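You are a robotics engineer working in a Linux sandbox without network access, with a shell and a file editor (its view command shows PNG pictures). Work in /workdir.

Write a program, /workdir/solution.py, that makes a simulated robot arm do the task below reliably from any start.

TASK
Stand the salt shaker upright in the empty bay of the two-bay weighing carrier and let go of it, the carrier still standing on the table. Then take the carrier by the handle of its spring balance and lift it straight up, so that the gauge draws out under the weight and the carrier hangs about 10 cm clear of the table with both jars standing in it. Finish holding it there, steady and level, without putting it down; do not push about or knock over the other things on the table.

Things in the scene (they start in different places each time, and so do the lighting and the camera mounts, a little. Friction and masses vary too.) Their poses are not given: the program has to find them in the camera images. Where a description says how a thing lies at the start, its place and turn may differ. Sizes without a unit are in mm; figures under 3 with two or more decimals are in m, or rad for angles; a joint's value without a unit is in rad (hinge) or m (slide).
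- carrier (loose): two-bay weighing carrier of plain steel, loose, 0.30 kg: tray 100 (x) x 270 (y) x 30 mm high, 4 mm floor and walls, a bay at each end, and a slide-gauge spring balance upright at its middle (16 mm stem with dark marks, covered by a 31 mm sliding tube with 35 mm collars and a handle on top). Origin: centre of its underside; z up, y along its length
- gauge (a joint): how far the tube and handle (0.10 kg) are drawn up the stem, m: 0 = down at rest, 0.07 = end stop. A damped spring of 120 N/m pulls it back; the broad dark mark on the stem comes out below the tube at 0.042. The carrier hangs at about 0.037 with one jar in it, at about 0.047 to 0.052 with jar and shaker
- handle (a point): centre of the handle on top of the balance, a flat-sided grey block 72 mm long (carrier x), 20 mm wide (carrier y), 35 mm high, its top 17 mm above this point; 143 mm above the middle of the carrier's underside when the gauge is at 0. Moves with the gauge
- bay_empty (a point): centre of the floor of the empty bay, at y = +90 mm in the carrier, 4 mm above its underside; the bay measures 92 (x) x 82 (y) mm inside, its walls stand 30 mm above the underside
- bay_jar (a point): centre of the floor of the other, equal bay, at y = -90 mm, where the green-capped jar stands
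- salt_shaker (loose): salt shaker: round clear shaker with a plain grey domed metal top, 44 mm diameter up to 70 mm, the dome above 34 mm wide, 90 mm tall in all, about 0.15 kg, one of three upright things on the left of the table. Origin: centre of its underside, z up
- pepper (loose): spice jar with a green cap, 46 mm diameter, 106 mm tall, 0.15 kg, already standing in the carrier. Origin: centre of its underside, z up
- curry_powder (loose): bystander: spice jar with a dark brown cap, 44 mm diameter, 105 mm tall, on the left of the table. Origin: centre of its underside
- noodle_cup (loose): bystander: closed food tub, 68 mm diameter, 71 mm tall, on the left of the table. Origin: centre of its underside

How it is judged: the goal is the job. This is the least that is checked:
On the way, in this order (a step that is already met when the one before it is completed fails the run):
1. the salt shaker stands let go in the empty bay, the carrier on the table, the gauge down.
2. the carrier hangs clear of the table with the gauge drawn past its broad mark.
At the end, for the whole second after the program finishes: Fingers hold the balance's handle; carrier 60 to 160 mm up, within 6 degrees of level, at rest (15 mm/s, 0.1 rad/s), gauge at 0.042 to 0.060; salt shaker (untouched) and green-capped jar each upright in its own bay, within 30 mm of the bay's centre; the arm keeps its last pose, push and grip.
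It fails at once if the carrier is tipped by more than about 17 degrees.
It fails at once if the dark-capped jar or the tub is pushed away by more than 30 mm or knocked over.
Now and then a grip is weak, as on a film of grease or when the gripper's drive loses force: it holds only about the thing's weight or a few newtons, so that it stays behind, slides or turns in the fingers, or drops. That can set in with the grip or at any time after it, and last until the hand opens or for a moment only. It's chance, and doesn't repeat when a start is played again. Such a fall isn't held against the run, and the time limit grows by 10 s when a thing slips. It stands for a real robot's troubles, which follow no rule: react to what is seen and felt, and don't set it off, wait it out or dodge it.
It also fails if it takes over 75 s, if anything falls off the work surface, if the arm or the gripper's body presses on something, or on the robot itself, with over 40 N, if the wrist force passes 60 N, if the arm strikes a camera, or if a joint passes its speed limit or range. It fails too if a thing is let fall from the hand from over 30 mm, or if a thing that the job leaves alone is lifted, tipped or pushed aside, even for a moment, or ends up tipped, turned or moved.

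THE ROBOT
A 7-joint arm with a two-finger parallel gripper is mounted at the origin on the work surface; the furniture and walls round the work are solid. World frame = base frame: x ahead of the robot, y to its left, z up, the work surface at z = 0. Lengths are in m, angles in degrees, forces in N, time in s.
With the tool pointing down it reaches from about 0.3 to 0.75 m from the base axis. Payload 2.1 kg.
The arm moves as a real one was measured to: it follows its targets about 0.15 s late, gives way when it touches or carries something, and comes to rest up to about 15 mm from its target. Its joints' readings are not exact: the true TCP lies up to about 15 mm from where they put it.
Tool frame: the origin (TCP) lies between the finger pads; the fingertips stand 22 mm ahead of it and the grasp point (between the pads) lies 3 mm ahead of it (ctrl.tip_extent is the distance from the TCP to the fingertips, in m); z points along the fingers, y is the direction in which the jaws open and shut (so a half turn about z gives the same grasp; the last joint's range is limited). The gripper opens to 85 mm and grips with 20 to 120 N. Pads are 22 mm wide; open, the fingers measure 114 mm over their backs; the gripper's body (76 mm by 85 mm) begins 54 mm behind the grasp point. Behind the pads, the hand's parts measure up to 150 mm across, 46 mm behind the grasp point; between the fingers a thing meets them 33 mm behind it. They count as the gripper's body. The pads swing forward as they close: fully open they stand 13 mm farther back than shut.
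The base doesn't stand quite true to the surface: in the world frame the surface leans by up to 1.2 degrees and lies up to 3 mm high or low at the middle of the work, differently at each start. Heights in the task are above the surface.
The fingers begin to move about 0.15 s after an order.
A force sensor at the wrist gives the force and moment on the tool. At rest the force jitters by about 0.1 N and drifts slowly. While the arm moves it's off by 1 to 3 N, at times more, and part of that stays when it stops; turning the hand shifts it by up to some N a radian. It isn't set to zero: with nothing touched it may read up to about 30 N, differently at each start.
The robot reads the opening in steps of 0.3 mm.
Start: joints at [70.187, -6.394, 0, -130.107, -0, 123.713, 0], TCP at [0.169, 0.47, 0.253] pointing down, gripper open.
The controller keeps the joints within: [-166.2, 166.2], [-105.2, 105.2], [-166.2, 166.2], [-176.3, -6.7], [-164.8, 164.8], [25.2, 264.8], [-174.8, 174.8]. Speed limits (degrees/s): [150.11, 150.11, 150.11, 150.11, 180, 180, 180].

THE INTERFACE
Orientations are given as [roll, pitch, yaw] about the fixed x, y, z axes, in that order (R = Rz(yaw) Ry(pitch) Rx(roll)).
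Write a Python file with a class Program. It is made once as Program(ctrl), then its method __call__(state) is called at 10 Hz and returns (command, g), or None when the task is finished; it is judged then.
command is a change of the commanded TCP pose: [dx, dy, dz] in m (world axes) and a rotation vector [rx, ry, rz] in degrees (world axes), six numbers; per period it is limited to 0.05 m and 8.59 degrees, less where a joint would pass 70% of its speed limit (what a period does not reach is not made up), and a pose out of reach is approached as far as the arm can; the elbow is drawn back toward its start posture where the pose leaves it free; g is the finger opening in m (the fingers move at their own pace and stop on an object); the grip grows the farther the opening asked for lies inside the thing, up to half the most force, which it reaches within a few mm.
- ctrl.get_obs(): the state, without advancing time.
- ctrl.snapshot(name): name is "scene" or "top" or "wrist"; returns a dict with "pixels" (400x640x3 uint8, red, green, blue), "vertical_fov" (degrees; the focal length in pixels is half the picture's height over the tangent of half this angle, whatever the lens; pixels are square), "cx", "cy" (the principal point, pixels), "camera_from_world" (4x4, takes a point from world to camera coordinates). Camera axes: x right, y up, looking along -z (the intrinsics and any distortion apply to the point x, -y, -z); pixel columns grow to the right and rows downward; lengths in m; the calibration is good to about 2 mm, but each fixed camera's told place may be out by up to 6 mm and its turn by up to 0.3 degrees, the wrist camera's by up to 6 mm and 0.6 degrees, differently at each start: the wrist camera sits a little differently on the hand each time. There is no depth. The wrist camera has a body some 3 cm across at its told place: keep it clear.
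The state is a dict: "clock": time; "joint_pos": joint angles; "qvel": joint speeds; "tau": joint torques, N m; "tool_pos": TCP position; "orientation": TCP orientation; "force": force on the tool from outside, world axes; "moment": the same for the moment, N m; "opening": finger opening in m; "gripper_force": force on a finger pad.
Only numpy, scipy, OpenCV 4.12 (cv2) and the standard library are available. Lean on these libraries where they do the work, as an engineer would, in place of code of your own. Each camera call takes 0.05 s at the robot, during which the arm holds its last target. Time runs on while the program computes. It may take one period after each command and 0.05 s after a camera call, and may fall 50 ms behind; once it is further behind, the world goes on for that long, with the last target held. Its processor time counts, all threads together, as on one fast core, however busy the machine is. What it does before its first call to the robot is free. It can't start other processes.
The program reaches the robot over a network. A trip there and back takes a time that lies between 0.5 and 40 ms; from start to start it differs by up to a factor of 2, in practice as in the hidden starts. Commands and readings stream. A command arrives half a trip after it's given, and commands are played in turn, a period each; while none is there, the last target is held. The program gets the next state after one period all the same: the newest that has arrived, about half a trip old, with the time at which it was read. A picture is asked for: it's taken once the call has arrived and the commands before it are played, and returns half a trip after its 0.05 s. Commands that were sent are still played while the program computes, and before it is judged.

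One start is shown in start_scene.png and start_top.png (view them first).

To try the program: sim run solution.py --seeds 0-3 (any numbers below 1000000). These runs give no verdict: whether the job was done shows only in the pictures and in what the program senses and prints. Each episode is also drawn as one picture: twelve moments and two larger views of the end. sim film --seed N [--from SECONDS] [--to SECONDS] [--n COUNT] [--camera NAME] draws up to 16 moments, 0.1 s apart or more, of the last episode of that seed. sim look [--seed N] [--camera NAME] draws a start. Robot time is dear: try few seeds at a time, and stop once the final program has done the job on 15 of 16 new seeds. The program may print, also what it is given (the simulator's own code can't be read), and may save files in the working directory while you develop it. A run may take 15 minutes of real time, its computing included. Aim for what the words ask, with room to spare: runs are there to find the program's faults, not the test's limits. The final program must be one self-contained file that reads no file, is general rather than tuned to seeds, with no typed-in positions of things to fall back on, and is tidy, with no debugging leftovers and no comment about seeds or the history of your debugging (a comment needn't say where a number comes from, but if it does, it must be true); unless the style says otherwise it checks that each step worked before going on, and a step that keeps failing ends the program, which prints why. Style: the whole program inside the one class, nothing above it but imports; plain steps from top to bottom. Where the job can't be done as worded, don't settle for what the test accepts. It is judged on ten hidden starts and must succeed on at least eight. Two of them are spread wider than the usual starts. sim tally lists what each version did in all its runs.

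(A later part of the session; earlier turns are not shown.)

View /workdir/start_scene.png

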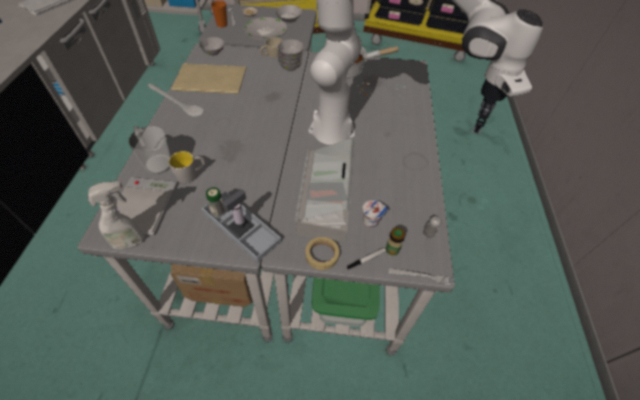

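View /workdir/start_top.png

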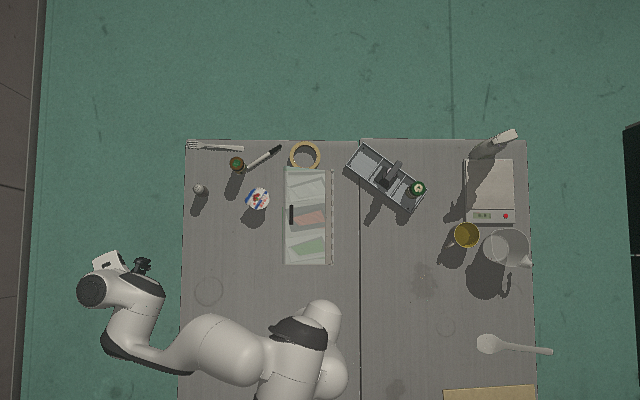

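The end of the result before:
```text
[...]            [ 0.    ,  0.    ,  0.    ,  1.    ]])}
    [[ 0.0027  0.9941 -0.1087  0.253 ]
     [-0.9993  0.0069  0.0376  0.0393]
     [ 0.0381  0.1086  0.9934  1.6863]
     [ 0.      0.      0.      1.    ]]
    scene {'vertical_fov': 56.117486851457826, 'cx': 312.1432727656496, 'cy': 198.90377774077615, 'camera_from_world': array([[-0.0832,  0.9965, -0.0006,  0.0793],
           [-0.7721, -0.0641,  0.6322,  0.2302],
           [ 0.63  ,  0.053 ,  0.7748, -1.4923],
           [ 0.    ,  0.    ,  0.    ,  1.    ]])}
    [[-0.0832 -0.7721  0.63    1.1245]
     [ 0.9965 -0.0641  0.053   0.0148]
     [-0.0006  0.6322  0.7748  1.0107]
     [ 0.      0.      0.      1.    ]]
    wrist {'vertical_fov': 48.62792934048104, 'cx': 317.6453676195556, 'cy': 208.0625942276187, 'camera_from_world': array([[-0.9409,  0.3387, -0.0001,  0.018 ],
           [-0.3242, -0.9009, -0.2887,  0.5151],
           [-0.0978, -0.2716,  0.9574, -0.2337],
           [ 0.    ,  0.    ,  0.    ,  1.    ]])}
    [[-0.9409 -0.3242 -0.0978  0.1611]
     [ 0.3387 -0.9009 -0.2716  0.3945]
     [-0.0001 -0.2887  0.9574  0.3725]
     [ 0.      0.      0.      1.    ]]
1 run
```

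```bash
cd /workdir; cat > probe1.py <<'E'
import numpy as np, pickle, os, sys, glob
from scipy.spatial.transform import Rotation as Rot
np.set_printoptions(precision=4,suppress=True,linewidth=160)
class Program:
    def __init__(s,ctrl):
        s.c=ctrl; s.g=0.085; s.gen=s.run(); s.log=[]; s.pics=[]
    def __call__(s,st):
        s.st=st; s.log.append(st)
        return next(s.gen,None)
    def R(s): return Rot.from_euler('xyz',s.st['orientation'],degrees=True)
    def snap(s,n):
        p=s.c.snapshot(n); p['name']=n; p['st']=s.c.get_obs(); s.pics.append(p)
    def move(s,p,yaw,v=0.3):
        p=np.array(p); d=p-s.st['tool_pos']
        r=(Rot.from_euler('xyz',[180,0,yaw],degrees=True)*s.R().inv()).as_rotvec(degrees=True)
        n=int(np.ceil(max(np.linalg.norm(d)/v*15,np.linalg.norm(r)/70*15,3)))
        u=np.linspace(0,1,n+1); u=u*u*(3-2*u)
        for k in np.diff(u): yield np.r_[d*k,r*k],s.g
        for i in range(8):
            yield np.zeros(6),s.g
            if i in(1,3,5,7): print(s.st['clock'],(s.st['tool_pos']-p)*1000,s.st['orientation'],s.st['force'])
    def run(s):
        s.snap('top'); s.snap('scene')
        yield from s.move([0.47,0.28,0.33],0); s.snap('wrist')
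        yield from s.move([0.47,0.28,0.22],0); s.snap('wrist')
        yield from s.move([0.47,-0.2,0.35],0); s.snap('wrist')
        s.snap('top'); s.snap('scene')
        pickle.dump((s.pics,s.log),open('d/p1_%d_%d.pkl'%(len(glob.glob('d/p1_*')),os.getpid()),'wb'))
E
sim run probe1.py --seeds 0-2; ls d
```

```text
seed 0: ran (9.17 s)
  peaks (forces smoothed over 0.04 s; joint_speed as a share of its limit): {'wrist_N': 2.13, 'joint_speed': 0.18}
  printed:
    2.225 [ 3.2493 -0.6518 -1.5813] [-179.559    -1.6802    1.839 ] [ 4.0106  3.181  -7.9529]
    2.425 [ 2.3946  0.7128 -1.7873] [-179.6582   -1.592     1.536 ] [ 3.8643  3.4372 -8.3471]
    2.625 [ 2.5687  0.3045 -1.716 ] [-179.693    -1.6056    1.4566] [ 4.276   3.0665 -8.2368]
    2.825 [ 2.6534  0.1085 -1.6499] [-179.7245   -1.6251    1.4363] [ 4.1235  3.2673 -8.2529]
    3.6917 [-2.0383 -3.0175 -5.0117] [178.0615   2.1356   0.1952] [ 4.344   3.2874 -9.5921]
    3.8917 [-1.1232 -2.3057 -1.2162] [178.4017   1.7944   0.1029] [ 4.2384  3.2045 -8.3511]
    4.0917 [-1.0462 -2.0405 -0.2443] [178.5039   1.736    0.0822] [ 3.9833  3.4204 -8.2018]
    4.2917 [-1.127  -1.9214 -0.2949] [178.5361   1.7608   0.0718] [ 3.9953  3.3376 -8.482 ]
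    7.0583 [-0.4781 -1.5853  0.4471] [-179.8343   -1.5728   -2.2803] [ 4.0186  2.8052 -8.0306]
    7.2583 [0.2098 0.2939 0.3348] [-179.9032   -1.4291   -2.1743] [ 4.221   3.4869 -8.2598]
    7.4583 [-0.1794 -0.1888  0.6491] [-179.9198   -1.4269   -2.1858] [ 4.1633  3.1763 -8.1351]
    7.6583 [-0.2649 -0.2683  0.6782] [-179.9243   -1.4164   -2.1905] [ 4.3562  3.2664 -8.2165]
seed 1: ran (9.19 s)
  peaks (forces smoothed over 0.04 s; joint_speed as a share of its limit): {'wrist_N': 2.11, 'joint_speed': 0.18}
  printed:
    2.2333 [ 3.284  -0.6538 -1.5799] [-179.5604   -1.6808    1.8363] [-0.0403 -4.72   -2.2539]
    2.4333 [ 2.4265  0.7106 -1.7887] [-179.6599   -1.5919    1.5331] [-1.1879 -4.5256 -2.1425]
    2.6333 [ 2.6045  0.297  -1.7158] [-179.6944   -1.6058    1.4538] [-0.8948 -4.5366 -2.0899]
    2.8333 [ 2.6879  0.1076 -1.6509] [-179.7255   -1.6253    1.4333] [-0.9262 -4.3708 -2.2652]
    3.7 [-2.0381 -3.0136 -5.0081] [178.0609   2.1366   0.1953] [-0.5831 -4.5169 -3.7346]
    3.9 [-1.1162 -2.3071 -1.18  ] [178.4034   1.7929   0.1023] [-1.2258 -4.5228 -1.8432]
    4.1 [-1.0387 -2.0332 -0.1957] [178.5064   1.7333   0.0821] [-0.9997 -4.5047 -2.1281]
    4.3 [-1.1195 -1.9166 -0.2467] [178.5382   1.7581   0.0723] [-1.0125 -4.5121 -2.1797]
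    7.075 [-0.4879 -1.6128  0.41  ] [-179.8352   -1.5695   -2.2813] [-0.9213 -4.9397 -1.8543]
    7.275 [0.204  0.2707 0.2961] [-179.9038   -1.4262   -2.175 ] [-0.8936 -4.7189 -2.2635]
    7.475 [-0.1914 -0.2154  0.606 ] [-179.9204   -1.4231   -2.187 ] [-1.1419 -4.6476 -1.8413]
    7.675 [-0.2773 -0.2958  0.6333] [-179.9246   -1.4126   -2.192 ] [-1.0346 -4.701  -2.0766]
seed 2: ran (9.23 s)
  peaks (forces smoothed over 0.04 s; joint_speed as a share of its limit): {'wrist_N': 2.15, 'joint_speed': 0.18}
  printed:
    2.2417 [ 3.1923 -0.6636 -1.567 ] [-179.5499   -1.6879    1.8731] [-0.8144 -1.9734 -6.8898]
    2.4417 [ 2.4106  0.6811 -1.7924] [-179.6563   -1.5914    1.5401] [-1.0258 -2.1438 -6.9433]
    2.6417 [ 2.5429  0.3348 -1.7185] [-179.6915   -1.6042    1.4609] [-0.6653 -2.2374 -7.1138]
    2.8417 [ 2.6532  0.1011 -1.655 ] [-179.7228   -1.624     1.4354] [-0.5952 -2.1728 -7.097 ]
    3.7167 [-2.1163 -3.0605 -4.9518] [178.0493   2.1443   0.2033] [-0.6026 -2.2734 -8.262 ]
    3.9167 [-1.154  -2.327  -1.3683] [178.3886   1.8057   0.1053] [-0.7728 -1.859  -6.6664]
    4.1167 [-1.0474 -2.0445 -0.2438] [178.501    1.7345   0.0833] [-0.6661 -2.2721 -6.8629]
    4.3167 [-1.1346 -1.922  -0.2973] [178.5326   1.7598   0.0732] [-0.6524 -2.0595 -6.9081]
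    7.0917 [-0.5238 -1.5976  0.4609] [-179.8328   -1.5828   -2.2862] [-0.8417 -2.495  -7.0676]
    7.2917 [0.2121 0.2734 0.3339] [-179.8983   -1.4314   -2.1764] [-0.9999 -2.0256 -6.872 ]
    7.4917 [-0.1634 -0.1541  0.6467] [-179.9187   -1.4263   -2.1854] [-0.8419 -2.0109 -6.9178]
    7.6917 [-0.269  -0.2687  0.6877] [-179.9215   -1.4172   -2.1914] [-1.0169 -2.0784 -7.0126]
seed 0 drawn, picture: /workdir/pics/film_4_0.png
seed 1 drawn, picture: /workdir/pics/film_4_1.png
seed 2 drawn, picture: /workdir/pics/film_4_2.png
3 run
p0.pkl
p1_0_1004.pkl
p1_1_1006.pkl
p1_2_1005.pkl
```

```bash
cd /workdir; python3 -c "
import cv2,numpy as np,pickle,glob
rows=[]
for f in sorted(glob.glob('d/p1_*')):
    P,L=pickle.load(open(f,'rb'))
    rows.append(np.hstack([p['pixels'] for p in P if p['name']=='wrist']))
    from scipy.spatial.transform import Rotation as Rot
    for p in P:
      if p['name']=='wrist':
        T=np.eye(4);T[:3,:3]=Rot.from_euler('xyz',p['st']['orientation'],degrees=True).as_matrix();T[:3,3]=p['st']['tool_pos']
        M=np.linalg.inv(p['camera_from_world']@T);print(M[:3,3].round(4),Rot.from_matrix(M[:3,:3]).as_euler('xyz',degrees=True).round(2),p['vertical_fov'],p['cx'],p['cy'])
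cv2.imwrite('m.png',np.vstack(rows)[...,::-1])
"
```

View /workdir/m.png

```text
[-0.0747  0.0179 -0.1211] [162.97   0.   -90.01] 48.62792934048104 317.6453676195556 208.0625942276187
[-0.0747  0.0178 -0.1211] [ 1.6296e+02 -1.0000e-02 -9.0020e+01] 48.62792934048104 317.6453676195556 208.0625942276187
[-0.0748  0.0179 -0.1212] [162.96   0.   -90.01] 48.62792934048104 317.6453676195556 208.0625942276187
[-0.0747  0.0179 -0.1211] [162.97   0.   -90.01] 48.62792934048104 317.6453676195556 208.0625942276187
[-0.0747  0.0178 -0.1211] [ 1.6296e+02 -1.0000e-02 -9.0020e+01] 48.62792934048104 317.6453676195556 208.0625942276187
[-0.0748  0.0179 -0.1212] [162.96   0.   -90.01] 48.62792934048104 317.6453676195556 208.0625942276187
[-0.0747  0.0179 -0.1211] [162.97   0.   -90.01] 48.62792934048104 317.6453676195556 208.0625942276187
[-0.0747  0.0178 -0.1211] [ 1.6296e+02 -1.0000e-02 -9.0020e+01] 48.62792934048104 317.6453676195556 208.0625942276187
[-0.0748  0.0179 -0.1212] [162.96   0.   -90.01] 48.62792934048104 317.6453676195556 208.0625942276187
```

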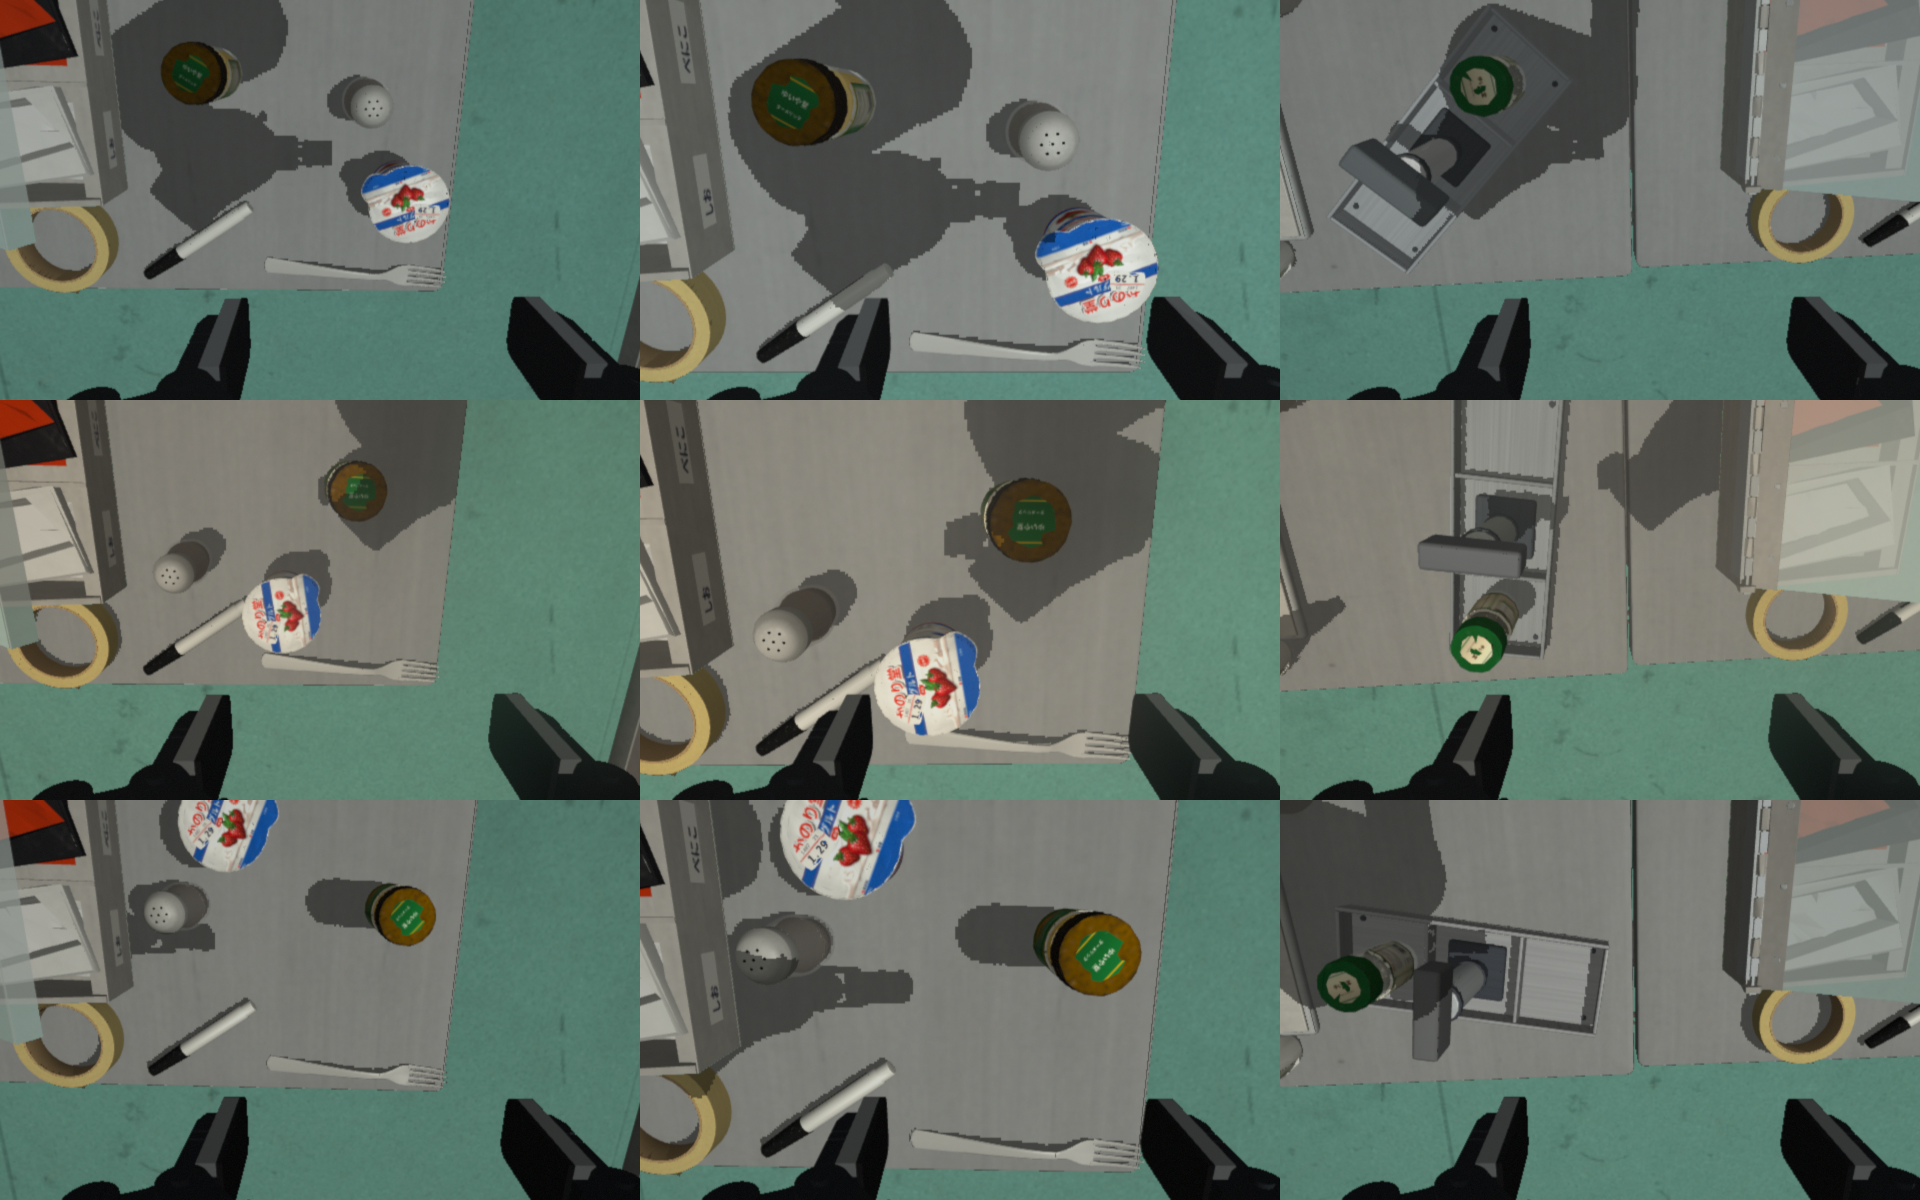

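```bash
cd /workdir; python3 -c "
import cv2,numpy as np,pickle,glob
D=[pickle.load(open(f,'rb'))[0] for f in sorted(glob.glob('d/p1_*'))]
z=lambda p,x,y,w,h,k:cv2.resize(p['pixels'][y:y+h,x:x+w],None,fx=k,fy=k,interpolation=cv2.INTER_CUBIC)
a=np.hstack([z(D[0][3],340,90,120,100,5),z(D[1][3],100,170,120,100,5),z(D[2][3],80,100,120,100,5)])
b=np.hstack([z(D[0][4],30,0,300,280,3),z(D[2][4],30,50,300,280,3)])
c=(255*(z(D[1][4],100,280,540,120,3)/255)**.6).astype(np.uint8); c=np.pad(c,((0,0),(0,180),(0,0)))
cv2.imwrite('m.png',np.vstack([a,b,c])[...,::-1])
"
```

View /workdir/m.png

View /workdir/pics/film_4_2.png

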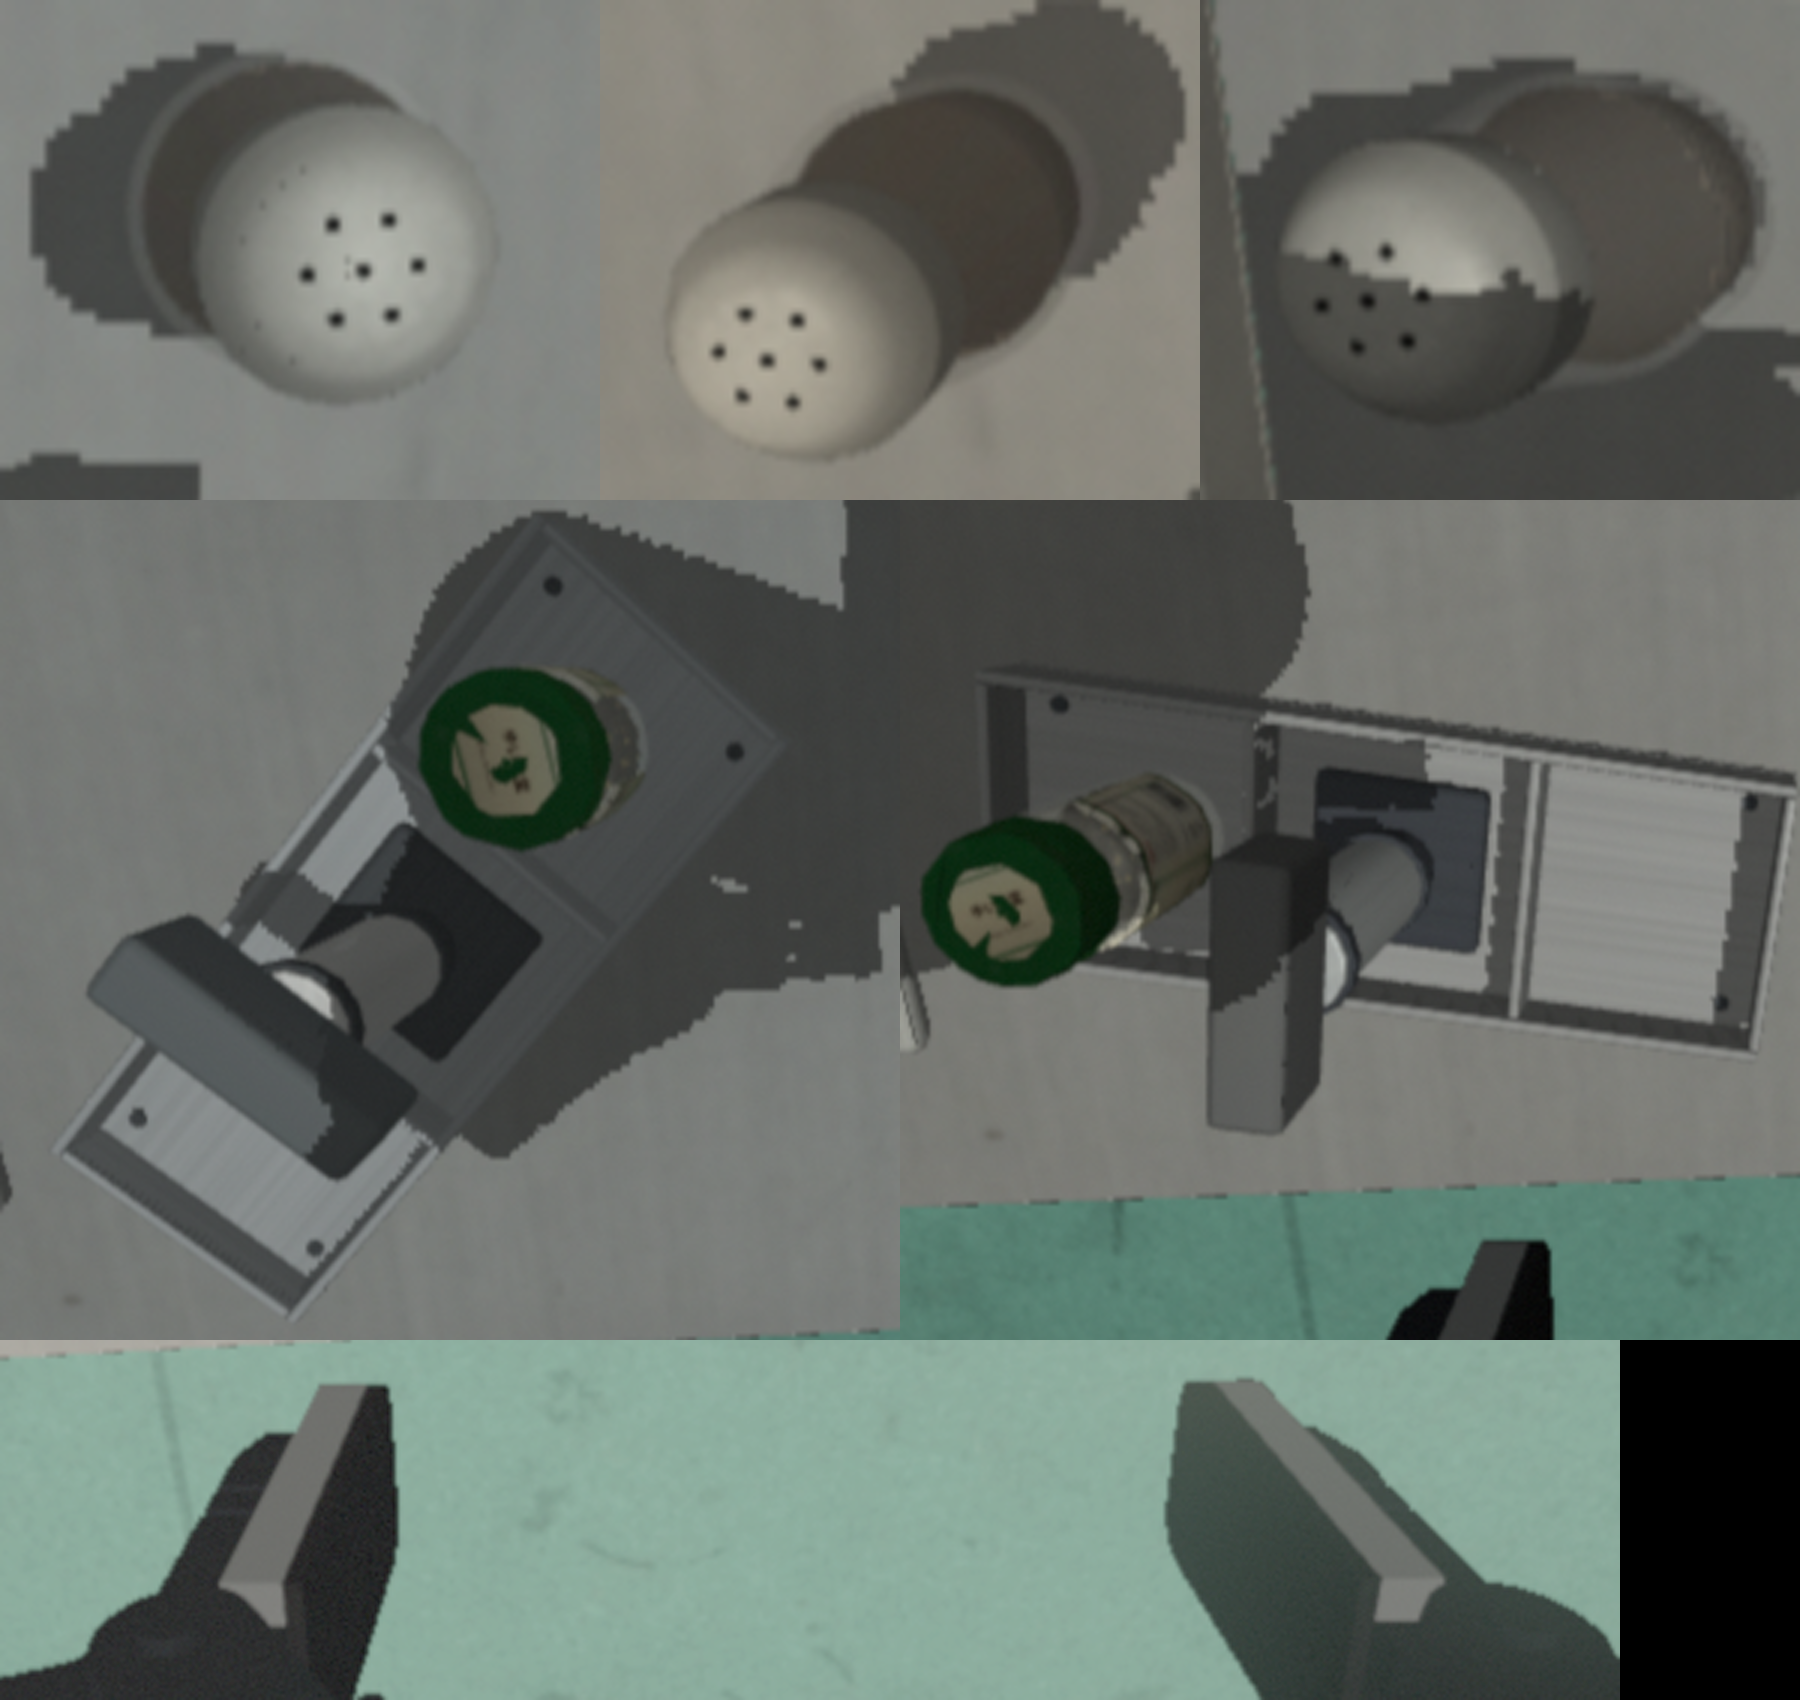

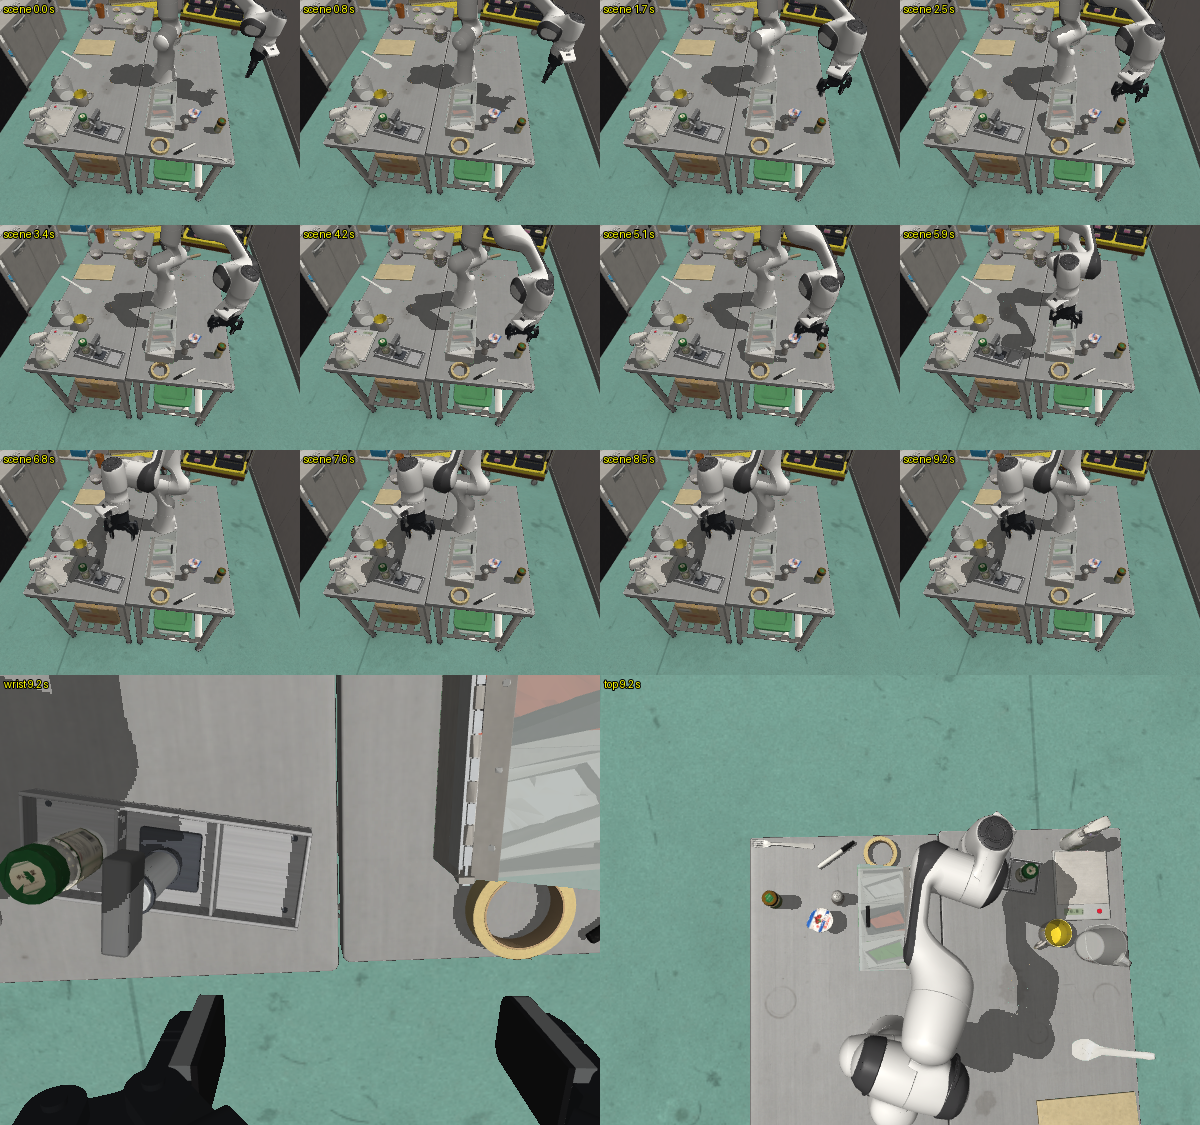

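```bash
cd /workdir; mkdir -p L; time (for s in $(seq 100 129); do for c in wrist top; do f=$(sim look --seed $s --camera $c | awk '{print $2}'); mv $f L/${c}_$s.png; done; done); ls L | wc -l
python3 -c "
import cv2,numpy as np
c=[cv2.imread(f'L/top_{i}.png')[110:300,170:550] for i in range(100,130)]
cv2.imwrite('m.png',np.vstack([np.hstack(c[i:i+5]) for i in range(0,30,5)]))
c=[cv2.imread(f'L/wrist_{i}.png')[250:400,180:560] for i in range(100,130)]
cv2.imwrite('m2.png',np.vstack([np.hstack(c[i:i+5]) for i in range(0,30,5)]))
"
```

View /workdir/m.png

View /workdir/m2.png

```text
60

real	1m21.053s
user	0m1.480s
sys	0m0.414s
```

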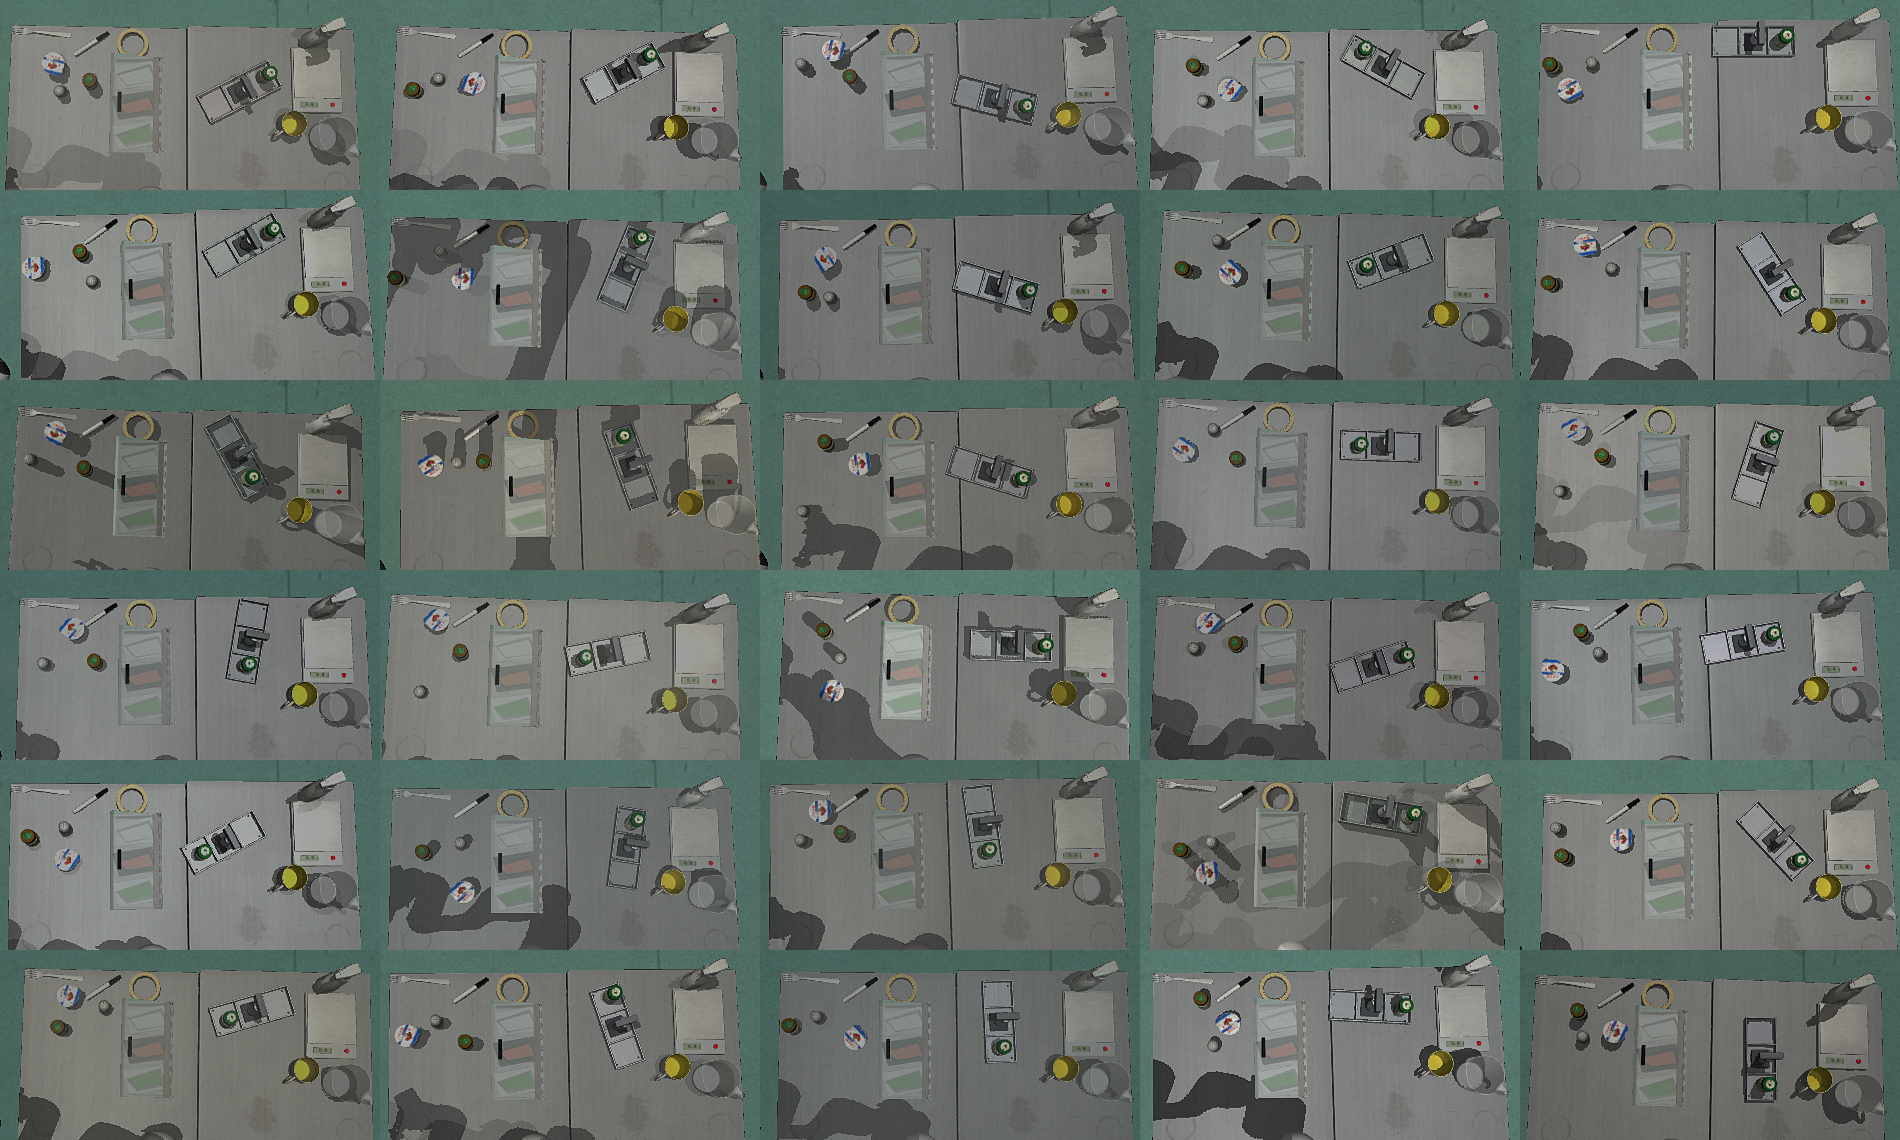

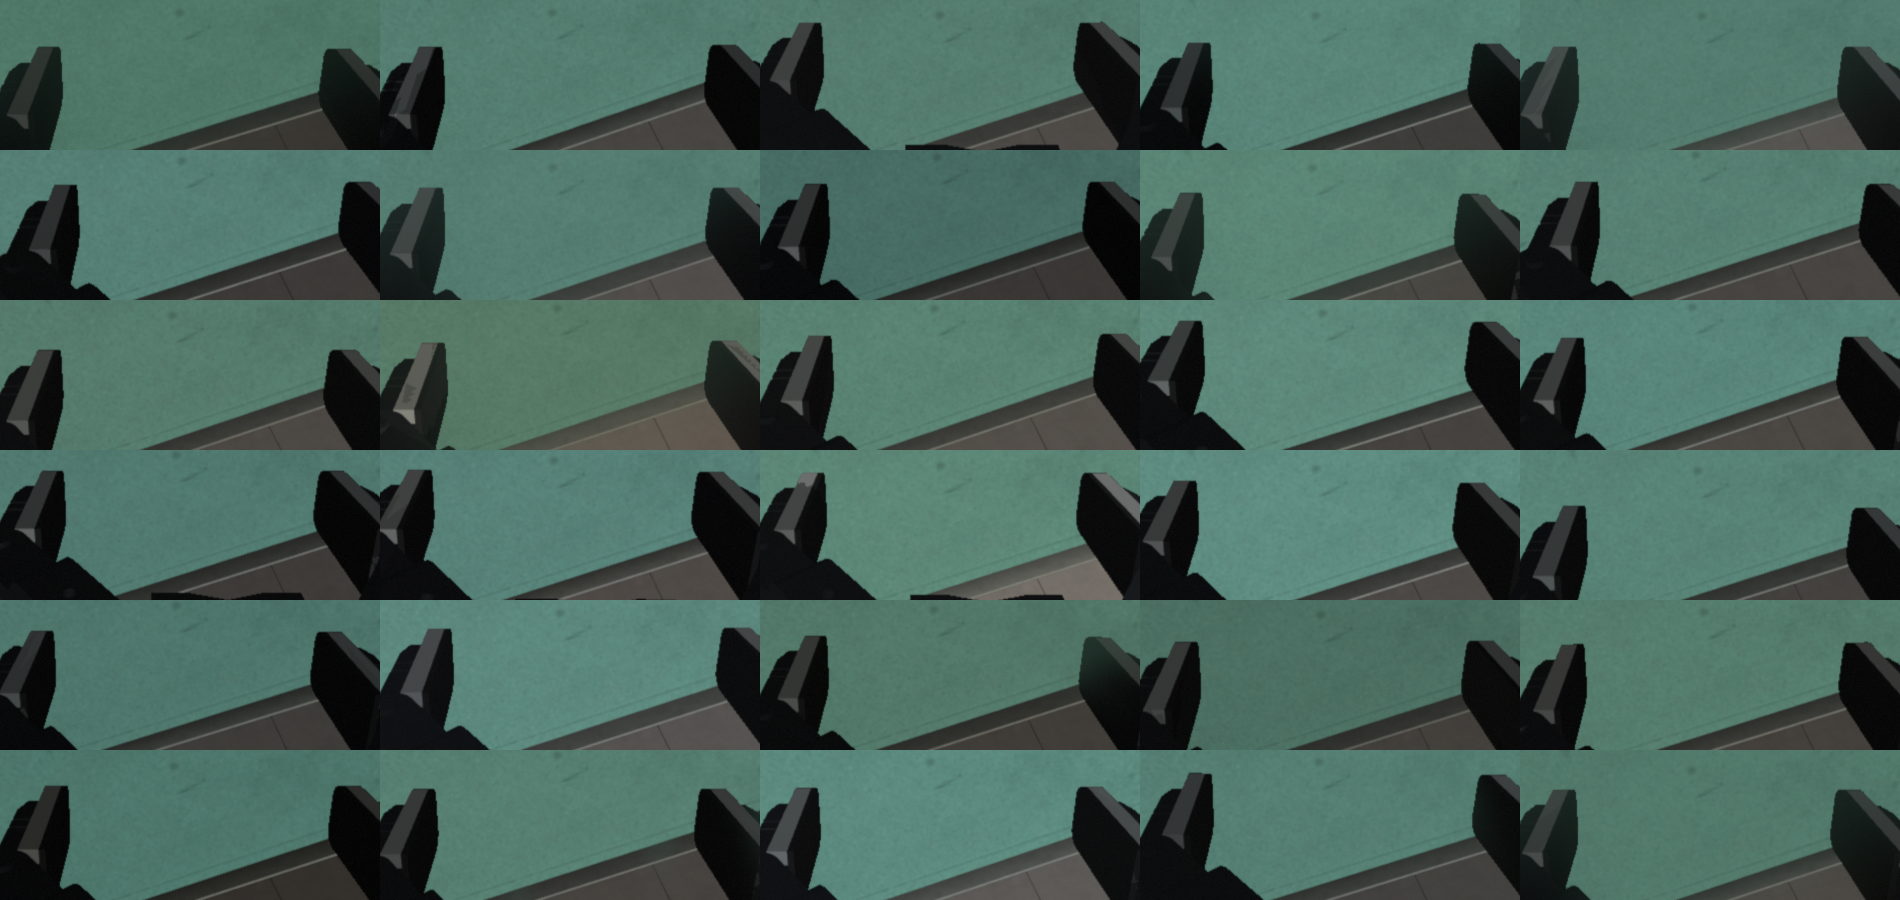

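```bash
cd /workdir; cat > t1.py <<'E'
import cv2,numpy as np,pickle,glob
np.set_printoptions(precision=3,suppress=True,linewidth=160)
def tips(im):
    im=cv2.GaussianBlur(im,(0,0),0.7).astype(float)
    g=im[...,1]-im[...,0]*0.5
    out=[]
    for u0,side in((240,1),(505,-1)):
        w=g[250:325,u0-40:u0+40]
        m=w<0.72*np.median(w[:8])
        top=np.argmax(m.sum(1)>=8)
        c=np.flatnonzero(m[top+6])
        out+=[u0-40+(c.max() if side>0 else c.min()),250+top]
    return out
T=np.array([tips(cv2.imread(f'L/wrist_{i}.png')[...,::-1].copy()) for i in range(100,130)])
print(T.T,T.mean(0),T.std(0),(T[:,2]-T[:,0]))
D=pickle.load(open(sorted(glob.glob('d/p1_*'))[0],'rb'))[0]
a=cv2.resize(D[0]['pixels'][110:290,260:560],None,fx=5,fy=5,interpolation=cv2.INTER_CUBIC)
b=cv2.resize(D[1]['pixels'][120:300,80:380],None,fx=5,fy=5,interpolation=cv2.INTER_CUBIC)
cv2.imwrite('m.png',np.vstack([a,b])[...,::-1])
E
python3 t1.py
```

View /workdir/m.png

```text
[[240 242 241 250 236 257 243 247 242 258 241 245 251 242 243 243 232 244 236 245 233 251 246 238 244 248 235 238 251 235]
 [297 297 273 293 297 284 288 283 293 282 300 293 286 271 288 271 270 273 281 306 280 279 285 292 294 285 289 288 273 290]
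 [504 509 498 513 502 524 510 507 498 525 509 509 518 510 501 498 496 500 497 511 495 521 504 506 503 513 498 496 518 495]
 [299 294 272 293 297 281 288 281 294 283 299 291 283 272 286 270 271 273 283 308 281 277 287 290 292 285 289 287 275 290]] [243.233 286.033 506.267 285.7  ] [6.422 9.304 8.664 9.26 ] [264 267 257 263 266 267 267 260 256 267 268 264 267 268 258 255 264 256 261 266 262 270 258 268 259 265 263 258 267 260]
```

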